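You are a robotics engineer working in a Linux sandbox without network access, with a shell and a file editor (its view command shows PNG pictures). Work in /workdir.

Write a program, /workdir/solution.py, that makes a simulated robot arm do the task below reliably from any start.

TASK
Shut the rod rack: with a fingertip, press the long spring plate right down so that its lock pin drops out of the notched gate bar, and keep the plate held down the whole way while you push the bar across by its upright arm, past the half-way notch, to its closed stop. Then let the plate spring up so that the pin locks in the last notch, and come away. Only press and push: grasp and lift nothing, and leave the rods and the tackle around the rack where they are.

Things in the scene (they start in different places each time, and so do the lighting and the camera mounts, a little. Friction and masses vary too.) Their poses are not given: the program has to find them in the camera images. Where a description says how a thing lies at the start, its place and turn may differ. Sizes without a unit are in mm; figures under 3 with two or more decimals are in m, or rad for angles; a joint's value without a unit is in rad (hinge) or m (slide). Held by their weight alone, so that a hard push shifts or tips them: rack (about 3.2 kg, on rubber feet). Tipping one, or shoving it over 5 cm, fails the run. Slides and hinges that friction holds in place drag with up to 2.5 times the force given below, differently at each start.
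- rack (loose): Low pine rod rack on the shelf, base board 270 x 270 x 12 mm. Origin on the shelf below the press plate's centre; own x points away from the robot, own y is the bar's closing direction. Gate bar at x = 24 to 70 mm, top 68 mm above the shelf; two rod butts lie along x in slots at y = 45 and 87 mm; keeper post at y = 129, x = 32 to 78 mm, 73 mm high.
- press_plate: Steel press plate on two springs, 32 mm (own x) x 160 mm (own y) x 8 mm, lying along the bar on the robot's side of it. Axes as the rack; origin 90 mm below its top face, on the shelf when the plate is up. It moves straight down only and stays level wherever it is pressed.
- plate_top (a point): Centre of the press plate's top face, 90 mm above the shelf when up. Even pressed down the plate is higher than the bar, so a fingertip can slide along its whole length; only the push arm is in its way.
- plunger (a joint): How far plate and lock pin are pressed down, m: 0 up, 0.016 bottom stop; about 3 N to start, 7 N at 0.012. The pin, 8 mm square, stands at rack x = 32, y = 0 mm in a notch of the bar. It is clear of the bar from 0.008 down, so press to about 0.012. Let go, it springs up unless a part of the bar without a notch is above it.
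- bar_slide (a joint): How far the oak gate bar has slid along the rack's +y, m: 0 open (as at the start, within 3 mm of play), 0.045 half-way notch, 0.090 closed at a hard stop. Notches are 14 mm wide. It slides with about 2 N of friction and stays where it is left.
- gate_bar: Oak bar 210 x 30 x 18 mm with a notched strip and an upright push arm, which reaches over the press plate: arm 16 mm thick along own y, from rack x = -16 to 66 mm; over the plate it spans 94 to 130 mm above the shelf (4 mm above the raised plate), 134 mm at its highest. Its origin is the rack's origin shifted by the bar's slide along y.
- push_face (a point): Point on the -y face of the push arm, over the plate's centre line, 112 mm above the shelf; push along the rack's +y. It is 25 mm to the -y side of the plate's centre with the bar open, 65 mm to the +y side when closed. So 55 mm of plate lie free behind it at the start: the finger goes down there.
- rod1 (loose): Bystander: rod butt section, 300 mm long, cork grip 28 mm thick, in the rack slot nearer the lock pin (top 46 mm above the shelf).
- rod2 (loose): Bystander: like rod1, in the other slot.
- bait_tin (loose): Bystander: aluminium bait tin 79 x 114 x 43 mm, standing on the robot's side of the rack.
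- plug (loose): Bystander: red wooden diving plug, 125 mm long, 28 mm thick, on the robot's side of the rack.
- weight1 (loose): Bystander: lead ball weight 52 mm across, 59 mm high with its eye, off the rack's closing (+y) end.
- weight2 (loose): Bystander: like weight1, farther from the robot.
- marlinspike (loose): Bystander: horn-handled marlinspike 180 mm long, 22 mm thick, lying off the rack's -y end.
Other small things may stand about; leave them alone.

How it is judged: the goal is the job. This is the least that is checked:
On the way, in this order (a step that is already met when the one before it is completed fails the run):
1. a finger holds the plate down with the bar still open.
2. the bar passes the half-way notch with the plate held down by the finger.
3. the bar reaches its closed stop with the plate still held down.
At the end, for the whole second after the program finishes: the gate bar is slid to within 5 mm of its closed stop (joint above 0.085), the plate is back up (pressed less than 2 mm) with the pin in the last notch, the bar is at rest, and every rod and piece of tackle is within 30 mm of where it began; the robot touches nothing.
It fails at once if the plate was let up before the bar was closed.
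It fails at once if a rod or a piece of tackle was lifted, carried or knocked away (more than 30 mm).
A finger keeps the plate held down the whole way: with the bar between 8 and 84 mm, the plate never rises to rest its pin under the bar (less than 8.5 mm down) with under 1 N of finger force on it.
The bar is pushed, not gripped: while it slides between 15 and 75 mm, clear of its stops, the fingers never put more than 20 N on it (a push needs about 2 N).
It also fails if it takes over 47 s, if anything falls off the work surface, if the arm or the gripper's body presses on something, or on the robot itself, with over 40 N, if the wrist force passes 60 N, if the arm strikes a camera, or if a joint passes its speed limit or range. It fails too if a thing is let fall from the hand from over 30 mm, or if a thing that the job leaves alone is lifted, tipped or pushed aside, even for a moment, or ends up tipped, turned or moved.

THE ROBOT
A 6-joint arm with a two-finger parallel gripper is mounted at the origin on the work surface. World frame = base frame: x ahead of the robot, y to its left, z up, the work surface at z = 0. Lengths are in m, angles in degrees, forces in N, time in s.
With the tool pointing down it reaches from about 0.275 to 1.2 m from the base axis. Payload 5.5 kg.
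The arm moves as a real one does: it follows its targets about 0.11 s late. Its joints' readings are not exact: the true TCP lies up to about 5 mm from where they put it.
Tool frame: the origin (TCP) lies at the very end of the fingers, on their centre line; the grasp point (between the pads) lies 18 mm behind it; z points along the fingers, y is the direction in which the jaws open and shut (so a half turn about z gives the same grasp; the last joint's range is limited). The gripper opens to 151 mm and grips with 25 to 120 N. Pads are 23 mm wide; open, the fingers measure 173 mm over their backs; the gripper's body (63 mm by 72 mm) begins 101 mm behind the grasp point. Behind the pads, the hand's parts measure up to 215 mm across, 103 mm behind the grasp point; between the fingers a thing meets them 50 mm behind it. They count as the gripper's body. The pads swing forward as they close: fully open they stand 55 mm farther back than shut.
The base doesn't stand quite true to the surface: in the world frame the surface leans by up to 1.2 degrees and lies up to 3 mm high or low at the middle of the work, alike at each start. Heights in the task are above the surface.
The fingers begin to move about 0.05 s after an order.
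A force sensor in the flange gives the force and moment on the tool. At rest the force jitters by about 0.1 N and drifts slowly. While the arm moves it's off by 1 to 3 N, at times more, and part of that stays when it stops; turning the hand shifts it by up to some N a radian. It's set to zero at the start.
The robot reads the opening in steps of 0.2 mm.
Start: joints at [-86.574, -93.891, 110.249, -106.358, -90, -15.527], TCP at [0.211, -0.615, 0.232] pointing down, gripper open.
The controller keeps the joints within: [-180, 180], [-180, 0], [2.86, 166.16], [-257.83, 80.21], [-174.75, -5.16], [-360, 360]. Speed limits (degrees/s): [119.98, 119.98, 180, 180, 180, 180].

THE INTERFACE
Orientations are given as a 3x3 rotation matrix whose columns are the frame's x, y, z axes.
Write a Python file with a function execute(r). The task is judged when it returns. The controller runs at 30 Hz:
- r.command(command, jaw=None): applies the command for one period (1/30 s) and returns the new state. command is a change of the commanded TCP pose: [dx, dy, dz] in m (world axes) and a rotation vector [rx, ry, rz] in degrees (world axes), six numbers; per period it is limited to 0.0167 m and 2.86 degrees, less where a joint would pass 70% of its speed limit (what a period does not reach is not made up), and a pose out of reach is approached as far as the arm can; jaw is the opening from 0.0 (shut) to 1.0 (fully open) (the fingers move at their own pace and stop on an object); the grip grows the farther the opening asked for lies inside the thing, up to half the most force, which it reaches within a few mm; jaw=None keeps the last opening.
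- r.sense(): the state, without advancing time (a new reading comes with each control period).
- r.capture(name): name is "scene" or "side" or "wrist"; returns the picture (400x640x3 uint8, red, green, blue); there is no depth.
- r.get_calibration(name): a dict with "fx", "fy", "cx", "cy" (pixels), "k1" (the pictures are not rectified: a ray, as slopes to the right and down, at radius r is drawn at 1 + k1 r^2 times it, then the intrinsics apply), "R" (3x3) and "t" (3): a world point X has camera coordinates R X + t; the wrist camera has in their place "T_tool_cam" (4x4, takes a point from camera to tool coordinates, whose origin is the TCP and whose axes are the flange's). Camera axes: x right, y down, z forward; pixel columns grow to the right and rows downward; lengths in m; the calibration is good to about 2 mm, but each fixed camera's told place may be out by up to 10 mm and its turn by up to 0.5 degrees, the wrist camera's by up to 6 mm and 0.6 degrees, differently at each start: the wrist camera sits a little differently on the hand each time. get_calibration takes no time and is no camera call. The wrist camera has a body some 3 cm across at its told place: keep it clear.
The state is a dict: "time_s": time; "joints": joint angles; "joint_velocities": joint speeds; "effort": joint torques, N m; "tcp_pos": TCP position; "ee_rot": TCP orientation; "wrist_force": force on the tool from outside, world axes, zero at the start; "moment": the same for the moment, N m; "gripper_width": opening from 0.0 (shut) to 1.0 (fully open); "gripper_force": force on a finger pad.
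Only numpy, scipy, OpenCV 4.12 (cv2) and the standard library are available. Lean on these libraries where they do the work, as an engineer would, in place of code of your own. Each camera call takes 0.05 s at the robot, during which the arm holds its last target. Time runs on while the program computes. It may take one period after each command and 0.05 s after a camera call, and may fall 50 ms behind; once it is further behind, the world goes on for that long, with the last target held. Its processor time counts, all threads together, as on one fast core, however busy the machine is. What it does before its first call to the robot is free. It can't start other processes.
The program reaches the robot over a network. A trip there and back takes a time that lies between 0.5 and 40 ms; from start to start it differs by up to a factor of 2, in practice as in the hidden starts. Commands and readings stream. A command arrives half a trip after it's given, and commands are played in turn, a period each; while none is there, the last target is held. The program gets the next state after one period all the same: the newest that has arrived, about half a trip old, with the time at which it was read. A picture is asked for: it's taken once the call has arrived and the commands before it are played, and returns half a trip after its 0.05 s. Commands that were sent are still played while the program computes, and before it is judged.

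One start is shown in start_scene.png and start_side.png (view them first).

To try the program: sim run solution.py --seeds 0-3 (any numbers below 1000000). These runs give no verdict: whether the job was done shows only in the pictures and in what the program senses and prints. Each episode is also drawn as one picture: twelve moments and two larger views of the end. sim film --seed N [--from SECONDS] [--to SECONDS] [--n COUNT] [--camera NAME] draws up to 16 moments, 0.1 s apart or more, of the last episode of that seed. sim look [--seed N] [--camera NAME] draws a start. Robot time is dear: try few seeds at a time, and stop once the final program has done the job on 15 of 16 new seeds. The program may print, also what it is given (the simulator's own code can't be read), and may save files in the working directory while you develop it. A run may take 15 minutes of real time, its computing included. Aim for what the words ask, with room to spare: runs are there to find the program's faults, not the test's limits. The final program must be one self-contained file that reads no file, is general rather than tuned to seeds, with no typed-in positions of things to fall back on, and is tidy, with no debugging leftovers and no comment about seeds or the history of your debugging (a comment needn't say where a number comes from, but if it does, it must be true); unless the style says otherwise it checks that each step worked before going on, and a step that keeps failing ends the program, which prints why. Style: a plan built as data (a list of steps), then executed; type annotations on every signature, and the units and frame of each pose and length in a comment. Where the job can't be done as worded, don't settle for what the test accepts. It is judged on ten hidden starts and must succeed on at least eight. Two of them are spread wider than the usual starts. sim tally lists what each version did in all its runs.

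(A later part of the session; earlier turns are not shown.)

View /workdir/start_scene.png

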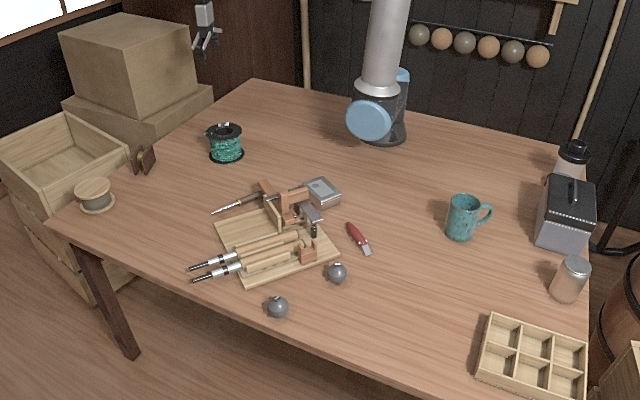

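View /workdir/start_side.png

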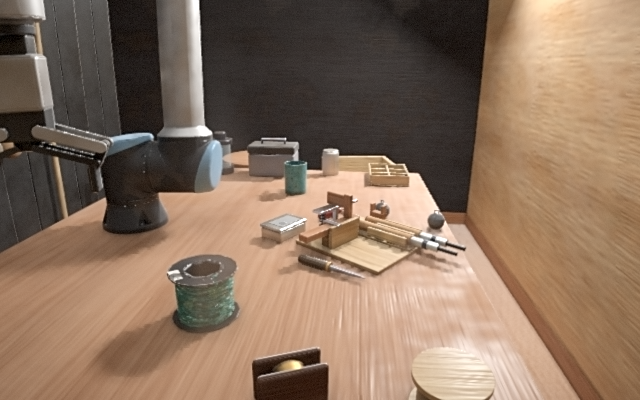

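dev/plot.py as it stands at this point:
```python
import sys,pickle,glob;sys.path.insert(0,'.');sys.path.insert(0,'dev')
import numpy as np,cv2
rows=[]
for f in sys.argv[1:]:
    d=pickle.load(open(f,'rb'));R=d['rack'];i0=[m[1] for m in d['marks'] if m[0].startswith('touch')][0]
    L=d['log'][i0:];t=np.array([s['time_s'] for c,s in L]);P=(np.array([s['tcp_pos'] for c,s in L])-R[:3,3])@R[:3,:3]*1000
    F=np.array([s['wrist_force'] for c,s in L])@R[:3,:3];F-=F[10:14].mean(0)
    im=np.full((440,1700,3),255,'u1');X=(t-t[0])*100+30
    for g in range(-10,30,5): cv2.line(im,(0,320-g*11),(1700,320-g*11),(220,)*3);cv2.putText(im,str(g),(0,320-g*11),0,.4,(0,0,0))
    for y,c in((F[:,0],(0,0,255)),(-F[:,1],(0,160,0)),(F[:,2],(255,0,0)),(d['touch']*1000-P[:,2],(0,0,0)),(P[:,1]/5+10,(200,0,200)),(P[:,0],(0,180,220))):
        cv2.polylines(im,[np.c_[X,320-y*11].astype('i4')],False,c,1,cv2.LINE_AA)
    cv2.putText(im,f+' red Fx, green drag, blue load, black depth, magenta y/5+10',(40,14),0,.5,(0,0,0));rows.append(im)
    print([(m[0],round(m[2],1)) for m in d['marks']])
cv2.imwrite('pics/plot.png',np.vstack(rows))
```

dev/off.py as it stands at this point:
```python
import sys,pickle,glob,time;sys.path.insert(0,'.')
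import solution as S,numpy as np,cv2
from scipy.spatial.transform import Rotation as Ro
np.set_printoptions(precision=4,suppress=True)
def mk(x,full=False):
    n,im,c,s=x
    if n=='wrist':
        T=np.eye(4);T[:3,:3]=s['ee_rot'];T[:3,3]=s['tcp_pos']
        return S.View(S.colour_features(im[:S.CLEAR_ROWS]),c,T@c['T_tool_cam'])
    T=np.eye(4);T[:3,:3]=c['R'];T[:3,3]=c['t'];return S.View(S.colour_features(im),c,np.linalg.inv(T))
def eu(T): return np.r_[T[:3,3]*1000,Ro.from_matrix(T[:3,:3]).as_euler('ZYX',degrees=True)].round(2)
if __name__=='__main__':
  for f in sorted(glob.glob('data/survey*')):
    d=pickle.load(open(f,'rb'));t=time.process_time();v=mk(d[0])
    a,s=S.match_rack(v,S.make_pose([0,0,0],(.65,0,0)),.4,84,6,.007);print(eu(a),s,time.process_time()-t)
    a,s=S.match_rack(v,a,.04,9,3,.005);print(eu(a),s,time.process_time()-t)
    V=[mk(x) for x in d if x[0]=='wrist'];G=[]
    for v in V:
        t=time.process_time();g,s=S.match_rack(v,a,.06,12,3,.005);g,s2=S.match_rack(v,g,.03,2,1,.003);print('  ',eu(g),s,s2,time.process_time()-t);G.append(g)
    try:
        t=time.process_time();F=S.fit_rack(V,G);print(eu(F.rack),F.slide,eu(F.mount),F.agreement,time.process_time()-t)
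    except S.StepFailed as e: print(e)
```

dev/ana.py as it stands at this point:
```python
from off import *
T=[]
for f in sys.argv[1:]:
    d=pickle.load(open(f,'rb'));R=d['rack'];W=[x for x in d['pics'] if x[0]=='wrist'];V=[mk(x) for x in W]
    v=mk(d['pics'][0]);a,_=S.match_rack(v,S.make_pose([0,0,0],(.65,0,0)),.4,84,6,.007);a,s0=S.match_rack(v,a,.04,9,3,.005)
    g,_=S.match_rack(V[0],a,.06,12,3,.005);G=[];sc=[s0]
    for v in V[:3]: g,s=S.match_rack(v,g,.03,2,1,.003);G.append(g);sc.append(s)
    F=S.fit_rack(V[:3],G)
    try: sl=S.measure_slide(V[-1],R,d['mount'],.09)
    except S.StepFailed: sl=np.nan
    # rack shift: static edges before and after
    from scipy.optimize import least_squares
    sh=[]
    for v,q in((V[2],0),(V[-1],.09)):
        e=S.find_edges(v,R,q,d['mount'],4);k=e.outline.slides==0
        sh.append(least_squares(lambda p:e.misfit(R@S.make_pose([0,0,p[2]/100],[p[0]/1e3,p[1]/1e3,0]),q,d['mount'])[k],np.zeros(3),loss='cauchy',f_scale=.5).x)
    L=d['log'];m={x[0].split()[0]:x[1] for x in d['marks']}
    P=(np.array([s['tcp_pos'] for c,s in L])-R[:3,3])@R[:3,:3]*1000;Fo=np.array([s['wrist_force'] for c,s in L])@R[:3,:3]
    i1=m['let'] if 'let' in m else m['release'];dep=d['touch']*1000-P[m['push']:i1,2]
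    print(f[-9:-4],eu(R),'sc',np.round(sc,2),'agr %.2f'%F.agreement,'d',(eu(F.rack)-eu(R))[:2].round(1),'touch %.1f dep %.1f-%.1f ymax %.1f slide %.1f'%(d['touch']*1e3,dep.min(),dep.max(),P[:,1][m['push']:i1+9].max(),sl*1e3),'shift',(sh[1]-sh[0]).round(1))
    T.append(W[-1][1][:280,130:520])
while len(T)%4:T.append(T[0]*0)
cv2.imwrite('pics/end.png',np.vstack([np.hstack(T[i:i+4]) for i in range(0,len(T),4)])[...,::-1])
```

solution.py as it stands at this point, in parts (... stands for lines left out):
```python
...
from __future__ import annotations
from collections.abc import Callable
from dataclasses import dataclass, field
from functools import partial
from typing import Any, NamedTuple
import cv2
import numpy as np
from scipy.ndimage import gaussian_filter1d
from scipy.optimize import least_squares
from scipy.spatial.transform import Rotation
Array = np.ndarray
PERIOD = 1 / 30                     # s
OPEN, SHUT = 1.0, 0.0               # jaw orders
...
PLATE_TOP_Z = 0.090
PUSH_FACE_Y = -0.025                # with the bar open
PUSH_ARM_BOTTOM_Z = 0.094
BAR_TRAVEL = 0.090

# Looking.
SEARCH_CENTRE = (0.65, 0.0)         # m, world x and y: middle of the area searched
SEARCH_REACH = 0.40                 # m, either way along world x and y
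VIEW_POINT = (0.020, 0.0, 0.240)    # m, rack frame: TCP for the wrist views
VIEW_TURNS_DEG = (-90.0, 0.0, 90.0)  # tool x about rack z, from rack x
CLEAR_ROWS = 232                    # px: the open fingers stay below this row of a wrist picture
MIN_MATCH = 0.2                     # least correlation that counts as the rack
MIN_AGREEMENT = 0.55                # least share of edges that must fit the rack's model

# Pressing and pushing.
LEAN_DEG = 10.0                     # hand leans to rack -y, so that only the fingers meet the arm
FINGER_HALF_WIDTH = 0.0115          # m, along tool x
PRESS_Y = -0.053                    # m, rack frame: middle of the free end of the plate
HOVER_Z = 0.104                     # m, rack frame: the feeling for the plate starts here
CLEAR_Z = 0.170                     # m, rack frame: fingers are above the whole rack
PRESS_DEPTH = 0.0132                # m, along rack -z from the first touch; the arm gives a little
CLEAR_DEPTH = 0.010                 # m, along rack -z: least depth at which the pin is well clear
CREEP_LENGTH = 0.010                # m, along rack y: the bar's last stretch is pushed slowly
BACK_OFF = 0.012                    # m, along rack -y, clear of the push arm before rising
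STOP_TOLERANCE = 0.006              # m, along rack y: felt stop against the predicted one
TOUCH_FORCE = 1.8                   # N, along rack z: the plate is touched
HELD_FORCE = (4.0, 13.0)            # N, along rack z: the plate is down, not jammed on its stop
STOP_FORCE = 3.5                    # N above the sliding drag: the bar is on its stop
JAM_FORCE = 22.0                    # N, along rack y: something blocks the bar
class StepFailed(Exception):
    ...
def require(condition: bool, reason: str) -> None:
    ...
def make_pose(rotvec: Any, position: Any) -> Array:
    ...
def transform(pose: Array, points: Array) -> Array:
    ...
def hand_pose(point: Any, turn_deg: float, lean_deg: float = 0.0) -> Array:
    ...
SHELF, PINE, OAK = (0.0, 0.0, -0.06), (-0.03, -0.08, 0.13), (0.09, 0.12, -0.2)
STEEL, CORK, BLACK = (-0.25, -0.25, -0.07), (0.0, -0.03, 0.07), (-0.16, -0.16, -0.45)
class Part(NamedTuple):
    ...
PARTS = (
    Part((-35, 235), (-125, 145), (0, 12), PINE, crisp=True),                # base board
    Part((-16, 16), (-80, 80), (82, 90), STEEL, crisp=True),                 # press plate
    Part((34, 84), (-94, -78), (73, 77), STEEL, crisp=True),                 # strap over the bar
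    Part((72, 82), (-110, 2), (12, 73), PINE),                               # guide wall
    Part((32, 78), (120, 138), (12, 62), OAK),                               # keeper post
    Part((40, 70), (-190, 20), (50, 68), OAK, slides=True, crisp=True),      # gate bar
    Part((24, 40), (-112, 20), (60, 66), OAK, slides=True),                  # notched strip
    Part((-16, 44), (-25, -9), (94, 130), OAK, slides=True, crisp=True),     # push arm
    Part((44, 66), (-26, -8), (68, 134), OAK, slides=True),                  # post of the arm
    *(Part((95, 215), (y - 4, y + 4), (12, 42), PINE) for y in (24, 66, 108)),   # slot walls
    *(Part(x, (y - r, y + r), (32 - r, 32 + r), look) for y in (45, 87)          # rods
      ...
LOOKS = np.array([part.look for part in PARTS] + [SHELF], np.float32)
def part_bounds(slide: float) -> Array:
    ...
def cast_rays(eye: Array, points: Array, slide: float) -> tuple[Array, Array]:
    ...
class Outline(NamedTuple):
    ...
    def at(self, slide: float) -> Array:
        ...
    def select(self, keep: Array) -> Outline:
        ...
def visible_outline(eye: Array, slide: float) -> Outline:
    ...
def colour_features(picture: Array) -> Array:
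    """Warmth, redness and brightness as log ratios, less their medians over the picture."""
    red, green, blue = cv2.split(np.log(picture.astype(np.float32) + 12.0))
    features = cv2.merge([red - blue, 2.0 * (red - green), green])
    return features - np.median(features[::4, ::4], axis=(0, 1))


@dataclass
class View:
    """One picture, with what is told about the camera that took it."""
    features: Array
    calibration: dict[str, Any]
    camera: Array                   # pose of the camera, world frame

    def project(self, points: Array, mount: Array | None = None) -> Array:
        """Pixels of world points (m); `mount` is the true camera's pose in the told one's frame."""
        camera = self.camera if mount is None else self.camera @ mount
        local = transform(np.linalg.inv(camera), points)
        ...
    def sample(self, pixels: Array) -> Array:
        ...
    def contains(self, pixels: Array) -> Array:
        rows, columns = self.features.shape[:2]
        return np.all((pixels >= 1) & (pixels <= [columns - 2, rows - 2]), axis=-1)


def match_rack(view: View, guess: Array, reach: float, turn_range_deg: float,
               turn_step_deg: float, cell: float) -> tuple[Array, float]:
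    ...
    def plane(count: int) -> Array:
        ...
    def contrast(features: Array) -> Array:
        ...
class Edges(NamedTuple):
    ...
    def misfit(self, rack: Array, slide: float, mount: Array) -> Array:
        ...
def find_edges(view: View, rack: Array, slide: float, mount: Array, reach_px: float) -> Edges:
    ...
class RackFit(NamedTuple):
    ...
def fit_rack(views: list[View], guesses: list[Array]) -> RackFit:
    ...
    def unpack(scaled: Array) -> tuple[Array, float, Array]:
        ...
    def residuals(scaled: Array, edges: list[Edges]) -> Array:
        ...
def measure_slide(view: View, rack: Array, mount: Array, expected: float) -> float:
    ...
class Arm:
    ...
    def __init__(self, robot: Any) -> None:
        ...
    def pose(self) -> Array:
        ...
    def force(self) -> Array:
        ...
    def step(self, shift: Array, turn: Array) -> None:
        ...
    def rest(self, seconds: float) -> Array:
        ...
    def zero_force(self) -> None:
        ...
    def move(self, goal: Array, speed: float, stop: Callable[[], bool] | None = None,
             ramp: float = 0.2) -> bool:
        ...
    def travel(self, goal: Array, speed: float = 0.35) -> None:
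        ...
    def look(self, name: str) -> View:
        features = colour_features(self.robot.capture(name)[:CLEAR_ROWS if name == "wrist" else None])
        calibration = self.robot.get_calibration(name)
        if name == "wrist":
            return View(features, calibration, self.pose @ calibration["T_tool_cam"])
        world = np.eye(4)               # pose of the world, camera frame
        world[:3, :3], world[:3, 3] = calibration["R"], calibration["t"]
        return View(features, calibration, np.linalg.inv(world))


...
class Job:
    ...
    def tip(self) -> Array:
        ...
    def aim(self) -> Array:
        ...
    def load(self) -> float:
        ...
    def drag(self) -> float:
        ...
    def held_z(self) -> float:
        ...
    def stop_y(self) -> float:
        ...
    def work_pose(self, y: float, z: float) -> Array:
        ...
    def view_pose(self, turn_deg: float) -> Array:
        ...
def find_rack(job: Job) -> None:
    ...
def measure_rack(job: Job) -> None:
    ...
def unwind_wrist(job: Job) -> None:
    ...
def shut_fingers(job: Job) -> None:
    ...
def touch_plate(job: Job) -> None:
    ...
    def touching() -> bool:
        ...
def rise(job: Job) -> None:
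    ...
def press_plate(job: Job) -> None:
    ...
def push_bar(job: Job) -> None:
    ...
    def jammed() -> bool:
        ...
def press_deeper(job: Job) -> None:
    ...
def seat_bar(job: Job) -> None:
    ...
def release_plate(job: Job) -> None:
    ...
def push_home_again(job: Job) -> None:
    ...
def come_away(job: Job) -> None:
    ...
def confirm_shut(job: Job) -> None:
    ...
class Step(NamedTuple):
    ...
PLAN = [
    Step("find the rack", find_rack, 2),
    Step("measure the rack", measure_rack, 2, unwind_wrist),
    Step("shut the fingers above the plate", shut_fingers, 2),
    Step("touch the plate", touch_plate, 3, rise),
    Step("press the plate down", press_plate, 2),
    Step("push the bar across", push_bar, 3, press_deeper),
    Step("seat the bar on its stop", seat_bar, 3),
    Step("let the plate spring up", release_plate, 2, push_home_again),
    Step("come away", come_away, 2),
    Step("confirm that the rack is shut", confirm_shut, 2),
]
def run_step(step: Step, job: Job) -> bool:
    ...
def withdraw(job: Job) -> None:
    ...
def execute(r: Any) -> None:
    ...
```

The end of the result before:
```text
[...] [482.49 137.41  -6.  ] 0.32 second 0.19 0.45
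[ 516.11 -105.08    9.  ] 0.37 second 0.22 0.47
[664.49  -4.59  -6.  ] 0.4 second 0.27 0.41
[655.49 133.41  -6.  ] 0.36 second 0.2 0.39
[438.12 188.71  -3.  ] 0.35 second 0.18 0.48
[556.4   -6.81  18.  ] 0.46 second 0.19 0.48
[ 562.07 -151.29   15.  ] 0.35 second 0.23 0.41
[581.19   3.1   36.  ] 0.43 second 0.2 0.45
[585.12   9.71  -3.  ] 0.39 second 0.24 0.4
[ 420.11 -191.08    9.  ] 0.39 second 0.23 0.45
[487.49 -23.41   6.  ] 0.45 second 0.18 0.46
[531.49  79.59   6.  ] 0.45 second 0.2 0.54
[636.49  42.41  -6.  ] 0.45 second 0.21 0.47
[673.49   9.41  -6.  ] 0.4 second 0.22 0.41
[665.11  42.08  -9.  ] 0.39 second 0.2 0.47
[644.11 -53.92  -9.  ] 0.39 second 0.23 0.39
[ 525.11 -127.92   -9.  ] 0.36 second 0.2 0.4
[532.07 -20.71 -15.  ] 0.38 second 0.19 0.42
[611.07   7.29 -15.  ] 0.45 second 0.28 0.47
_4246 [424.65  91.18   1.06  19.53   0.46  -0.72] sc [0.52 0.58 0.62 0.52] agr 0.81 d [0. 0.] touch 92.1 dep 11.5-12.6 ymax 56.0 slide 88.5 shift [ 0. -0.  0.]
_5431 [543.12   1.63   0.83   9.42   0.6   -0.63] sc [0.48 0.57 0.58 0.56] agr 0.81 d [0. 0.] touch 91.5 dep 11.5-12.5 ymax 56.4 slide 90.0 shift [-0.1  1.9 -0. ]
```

```bash
cd /workdir; cat > dev/diff.py <<'E'
from off import *
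T=[]
for f in sys.argv[1:]:
    d=pickle.load(open(f,'rb'));W=[x for x in d['pics'] if x[0]=='wrist'];I=[]
    x,y=np.meshgrid(np.arange(-.2,.3,.0006),np.arange(.16,-.16,-.0006))
    for w in (W[2],W[-1]):
        v=mk(w);I.append(cv2.remap(cv2.cvtColor(w[1],cv2.COLOR_RGB2GRAY),v.project(S.transform(d['rack'],np.dstack([x,y,x*0+.012])),d['mount']).astype('f4'),None,cv2.INTER_CUBIC))
    im=cv2.resize(W[-1][1],None,fx=3,fy=3,interpolation=cv2.INTER_CUBIC);e=S.find_edges(v,d['rack'],.09,d['mount'],7)
    for p in v.project(S.transform(d['rack'],e.outline.at(.09)),d['mount']): cv2.circle(im,tuple((p*3+1).astype(int)),1,(0,255,0),-1)
    for p in e.pixels: cv2.circle(im,tuple((p*3+1).astype(int)),1,(0,0,255),-1)
    A=np.dstack([I[0],I[1],I[1]]);T.append(np.hstack([cv2.resize(A,(1125,720)),im[:720,650:1350]]))
cv2.imwrite('pics/diff.png',np.vstack(T)[...,::-1])
E
python3 dev/diff.py data/run_*
```

View /workdir/pics/diff.png

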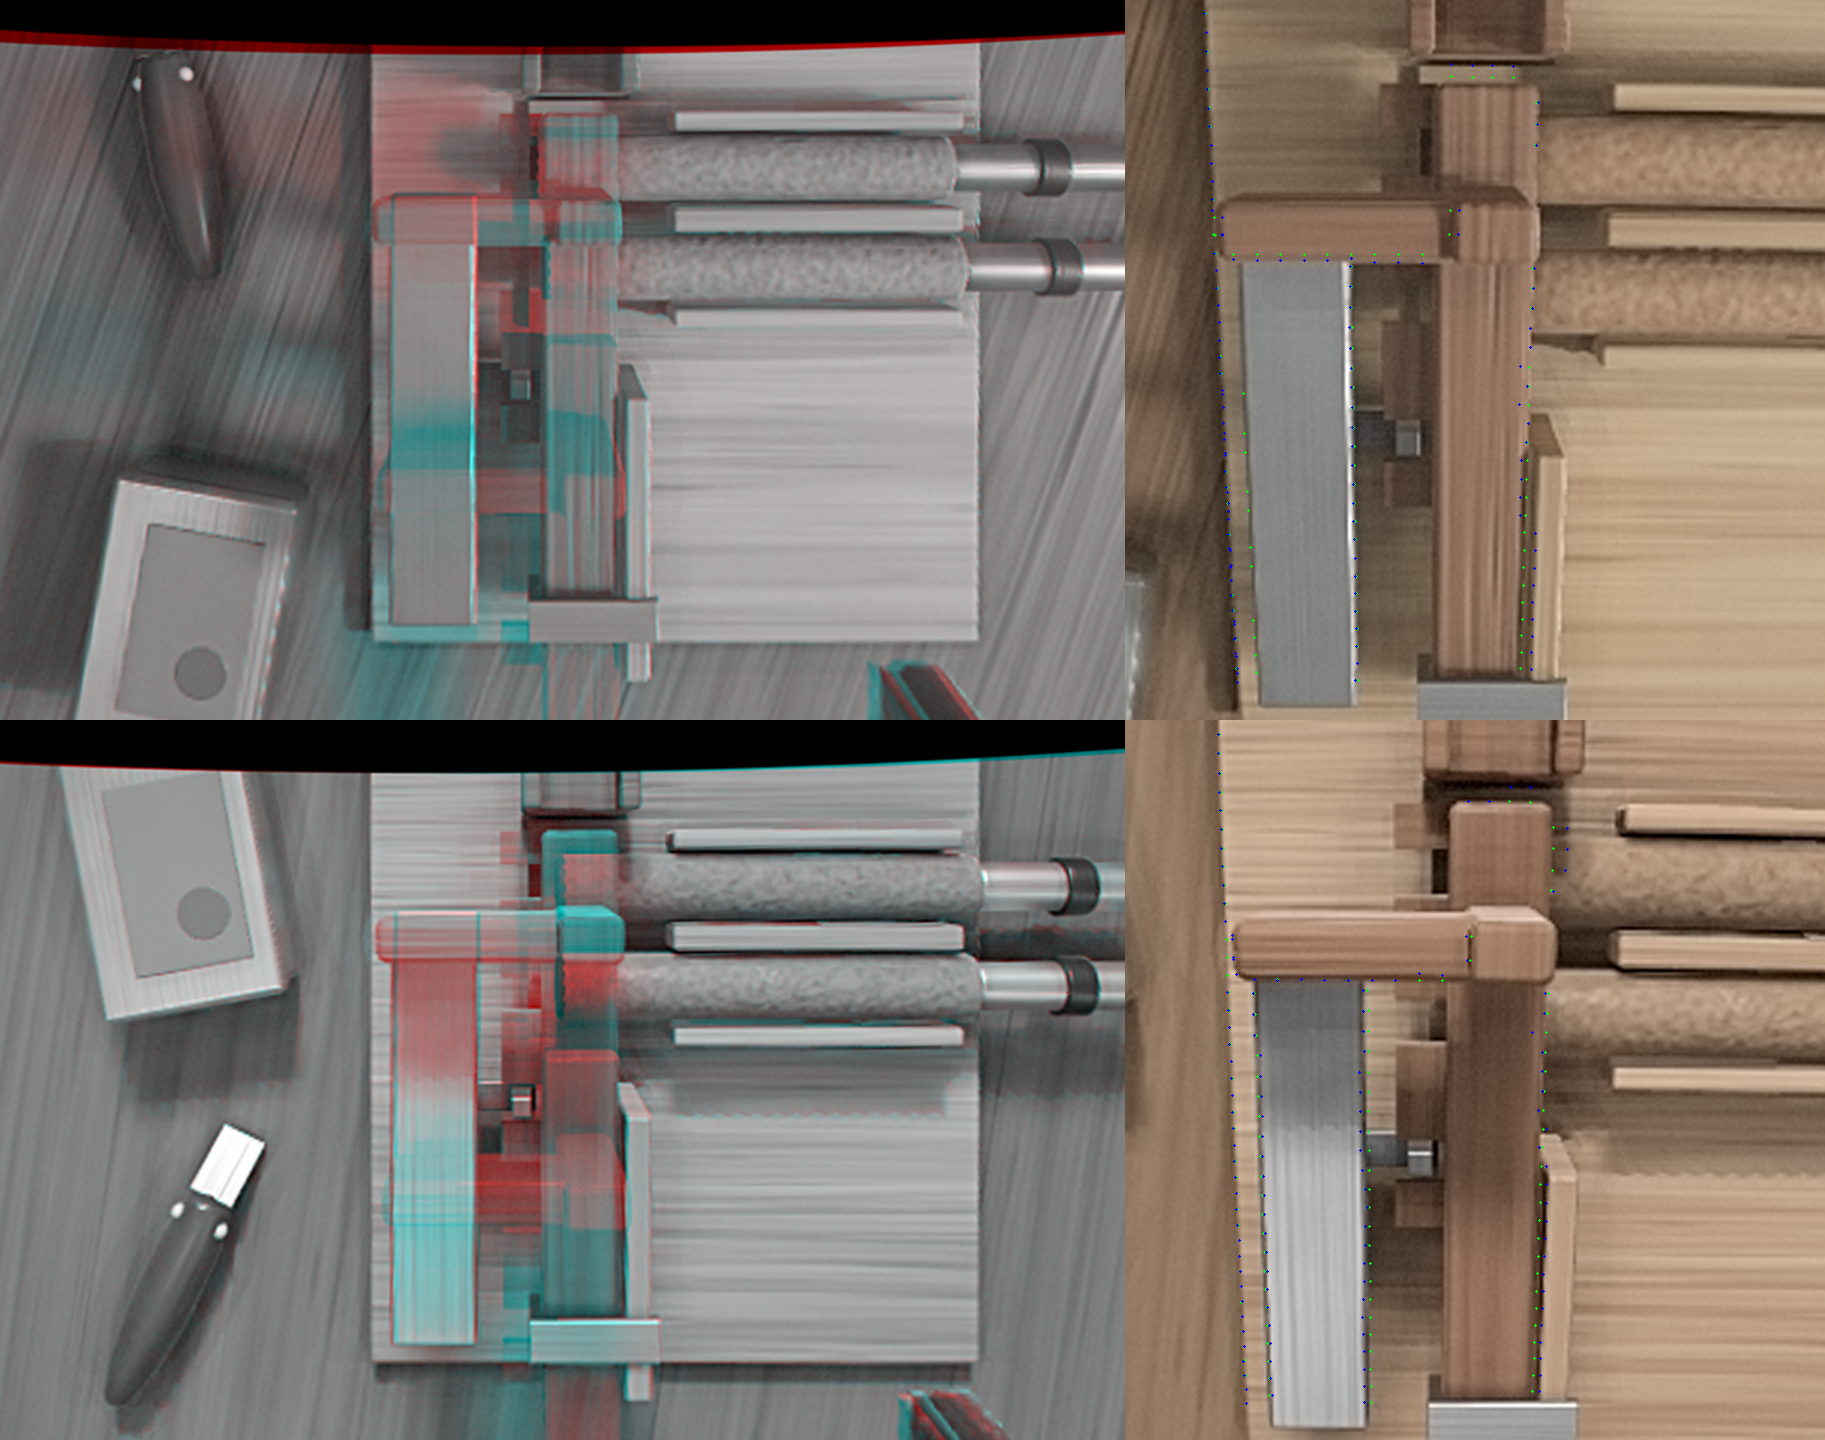

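```bash
cd /workdir; cat > dev/edit2.py <<'E'
s=open('solution.py').read()
def rep(a,b):
    global s
    assert s.count(a)==1,a
    s=s.replace(a,b)
rep("CLEAR_ROWS = 232                    # px: the open fingers stay below this row of a wrist picture\n",
"OPEN_HAND = (np.s_[232:, :150], np.s_[232:, 415:], np.s_[295:, :])  # px it hides in a wrist picture\n")
rep('''    """One picture, with what is told about the camera that took it."""
    features: Array
''','''    """One picture, with what is told about the camera that took it."""
    features: Array
    clear: Array                    # 1 where the hand does not hide the picture, else 0
''')
rep('''        rows, columns = self.features.shape[:2]
        return np.all((pixels >= 1) & (pixels <= [columns - 2, rows - 2]), axis=-1)
''','''        return cv2.remap(self.clear, pixels.astype(np.float32), None, cv2.INTER_LINEAR) > 0.99
''')
rep('''        features = colour_features(self.robot.capture(name)[:CLEAR_ROWS if name == "wrist" else None])
''','''        features = colour_features(self.robot.capture(name))
        clear = np.ones(features.shape[:2], np.float32)
''')
rep('''            return View(features, calibration, self.pose''','''            for region in OPEN_HAND:
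                clear[region] = 0.0
            return View(features, clear, calibration, self.pose''')
rep("View(features, calibration, np.linalg","View(features, clear, calibration, np.linalg")
open('solution.py','w').write(s)
s=open('dev/off.py').read()
rep("return S.View(S.colour_features(im[:S.CLEAR_ROWS]),c,","cl=np.ones(im.shape[:2],'f4')\n        for q in S.OPEN_HAND: cl[q]=0\n        return S.View(S.colour_features(im),cl,c,")
rep("S.View(S.colour_features(im),c,np","S.View(S.colour_features(im),np.ones(im.shape[:2],'f4'),c,np")
open('dev/off.py','w').write(s)
s=open('dev/ana.py').read()
rep("sl=S.measure_slide(V[-1],R,d['mount'],.09)","sl=S.measure_slide(V[-1],F.rack,F.mount,.09)")
open('dev/ana.py','w').write(s)
E
python3 dev/edit2.py; python3 dev/ana.py data/run_*; mkdir data/old; mv data/run_* data/old
cat solution.py dev/rec_tail.py > dev/rec.py; sim run dev/rec.py --seeds 100-103;  python3 dev/ana.py data/run_*; python3 dev/plot.py data/run_*
```

View /workdir/pics/plot.png

View /workdir/pics/end.png

```text
_4246 [424.65  91.18   1.06  19.53   0.46  -0.72] sc [0.52 0.57 0.53 0.55] agr 0.81 d [ 0.  -0.1] touch 92.1 dep 11.5-12.6 ymax 56.0 slide 89.2 shift [ 0.   0.1 -0.1]
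_5431 [543.12   1.63   0.83   9.42   0.6   -0.63] sc [0.48 0.55 0.51 0.57] agr 0.83 d [ 0.  -0.1] touch 91.5 dep 11.5-12.5 ymax 56.4 slide 90.2 shift [-0.1  0.3 -0.1]
seed 100: ran (30.95 s, 1.23 s of it while the program computed)
  peaks (forces smoothed over 0.04 s; joint_speed as a share of its limit): {'wrist_N': 22.1, 'joint_speed': 0.4}
  printed:
    The rack is shut and locked.
    data/run_1799218938_4617.pkl
seed 101: ran (31.77 s, 1.3 s of it while the program computed)
  peaks (forces smoothed over 0.04 s; joint_speed as a share of its limit): {'wrist_N': 19.97, 'joint_speed': 0.39}
  printed:
    The rack is shut and locked.
    data/run_1799218936_5926.pkl
seed 102: ran (30.6 s, 1.24 s of it while the program computed)
  peaks (forces smoothed over 0.04 s; joint_speed as a share of its limit): {'wrist_N': 23.93, 'joint_speed': 0.39}
  printed:
    The rack is shut and locked.
    data/run_1799218939_5833.pkl
seed 103: ran (30.48 s, 1.19 s of it while the program computed)
  peaks (forces smoothed over 0.04 s; joint_speed as a share of its limit): {'wrist_N': 18.25, 'joint_speed': 0.39}
  printed:
    The rack is shut and locked.
    data/run_1799218940_4291.pkl
seed 100 drawn, picture: /workdir/pics/film_33_100.png
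seed 101 drawn, picture: /workdir/pics/film_33_101.png
seed 102 drawn, picture: /workdir/pics/film_33_102.png
seed 103 drawn, picture: /workdir/pics/film_33_103.png
4 run
_5926 [592.66  36.79   0.7   21.81   0.74  -0.45] sc [0.45 0.51 0.53 0.57] agr 0.82 d [0. 0.] touch 91.2 dep 11.8-12.9 ymax 56.4 slide 92.3 shift [0.  0.  0.1]
_4617 [461.77  17.06   1.01 -16.44   0.39  -0.87] sc [0.42 0.56 0.5  0.59] agr 0.75 d [0. 0.] touch 92.3 dep 12.5-12.9 ymax 55.7 slide 89.2 shift [ 0.1  0.4 -0. ]
_5833 [583.32  -8.64  -4.58 -29.55   0.28  -0.89] sc [0.35 0.5  0.47 0.54] agr 0.79 d [0. 0.] touch 96.8 dep 12.5-12.9 ymax 55.5 slide 90.2 shift [ 0.2  0.2 -0.2]
_4291 [ 429.11 -119.4     0.16  -12.48    0.43   -0.74] sc [0.34 0.53 0.49 0.57] agr 0.78 d [0. 0.] touch 93.9 dep 12.3-12.9 ymax 55.9 slide 90.0 shift [-0.   0.2  0. ]
[('find the rack', 0.0), ('measure the rack', 0.0), ('shut the fingers above the plate', 8.4), ('touch the plate', 10.0), ('press the plate down', 14.7), ('push the bar across', 16.3), ('seat the bar on its stop', 21.1), ('let the plate spring up', 24.0), ('come away', 26.9), ('confirm that the rack is shut', 29.9)]
[('find the rack', 0.0), ('measure the rack', 0.0), ('shut the fingers above the plate', 8.1), ('touch the plate', 9.7), ('press the plate down', 14.3), ('push the bar across', 15.9), ('seat the bar on its stop', 20.7), ('let the plate spring up', 23.2), ('come away', 26.2), ('confirm that the rack is shut', 29.1)]
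[('find the rack', 0.0), ('measure the rack', 0.0), ('shut the fingers above the plate', 8.2), ('touch the plate', 9.9), ('press the plate down', 13.9), ('push the bar across', 15.5), ('seat the bar on its stop', 20.2), ('let the plate spring up', 22.9), ('come away', 25.8), ('confirm that the rack is shut', 28.7)]
[('find the rack', 0.0), ('measure the rack', 0.0), ('shut the fingers above the plate', 7.7), ('touch the plate', 9.3), ('press the plate down', 13.7), ('push the bar across', 15.2), ('seat the bar on its stop', 20.0), ('let the plate spring up', 22.8), ('come away', 25.7), ('confirm that the rack is shut', 28.6)]
```

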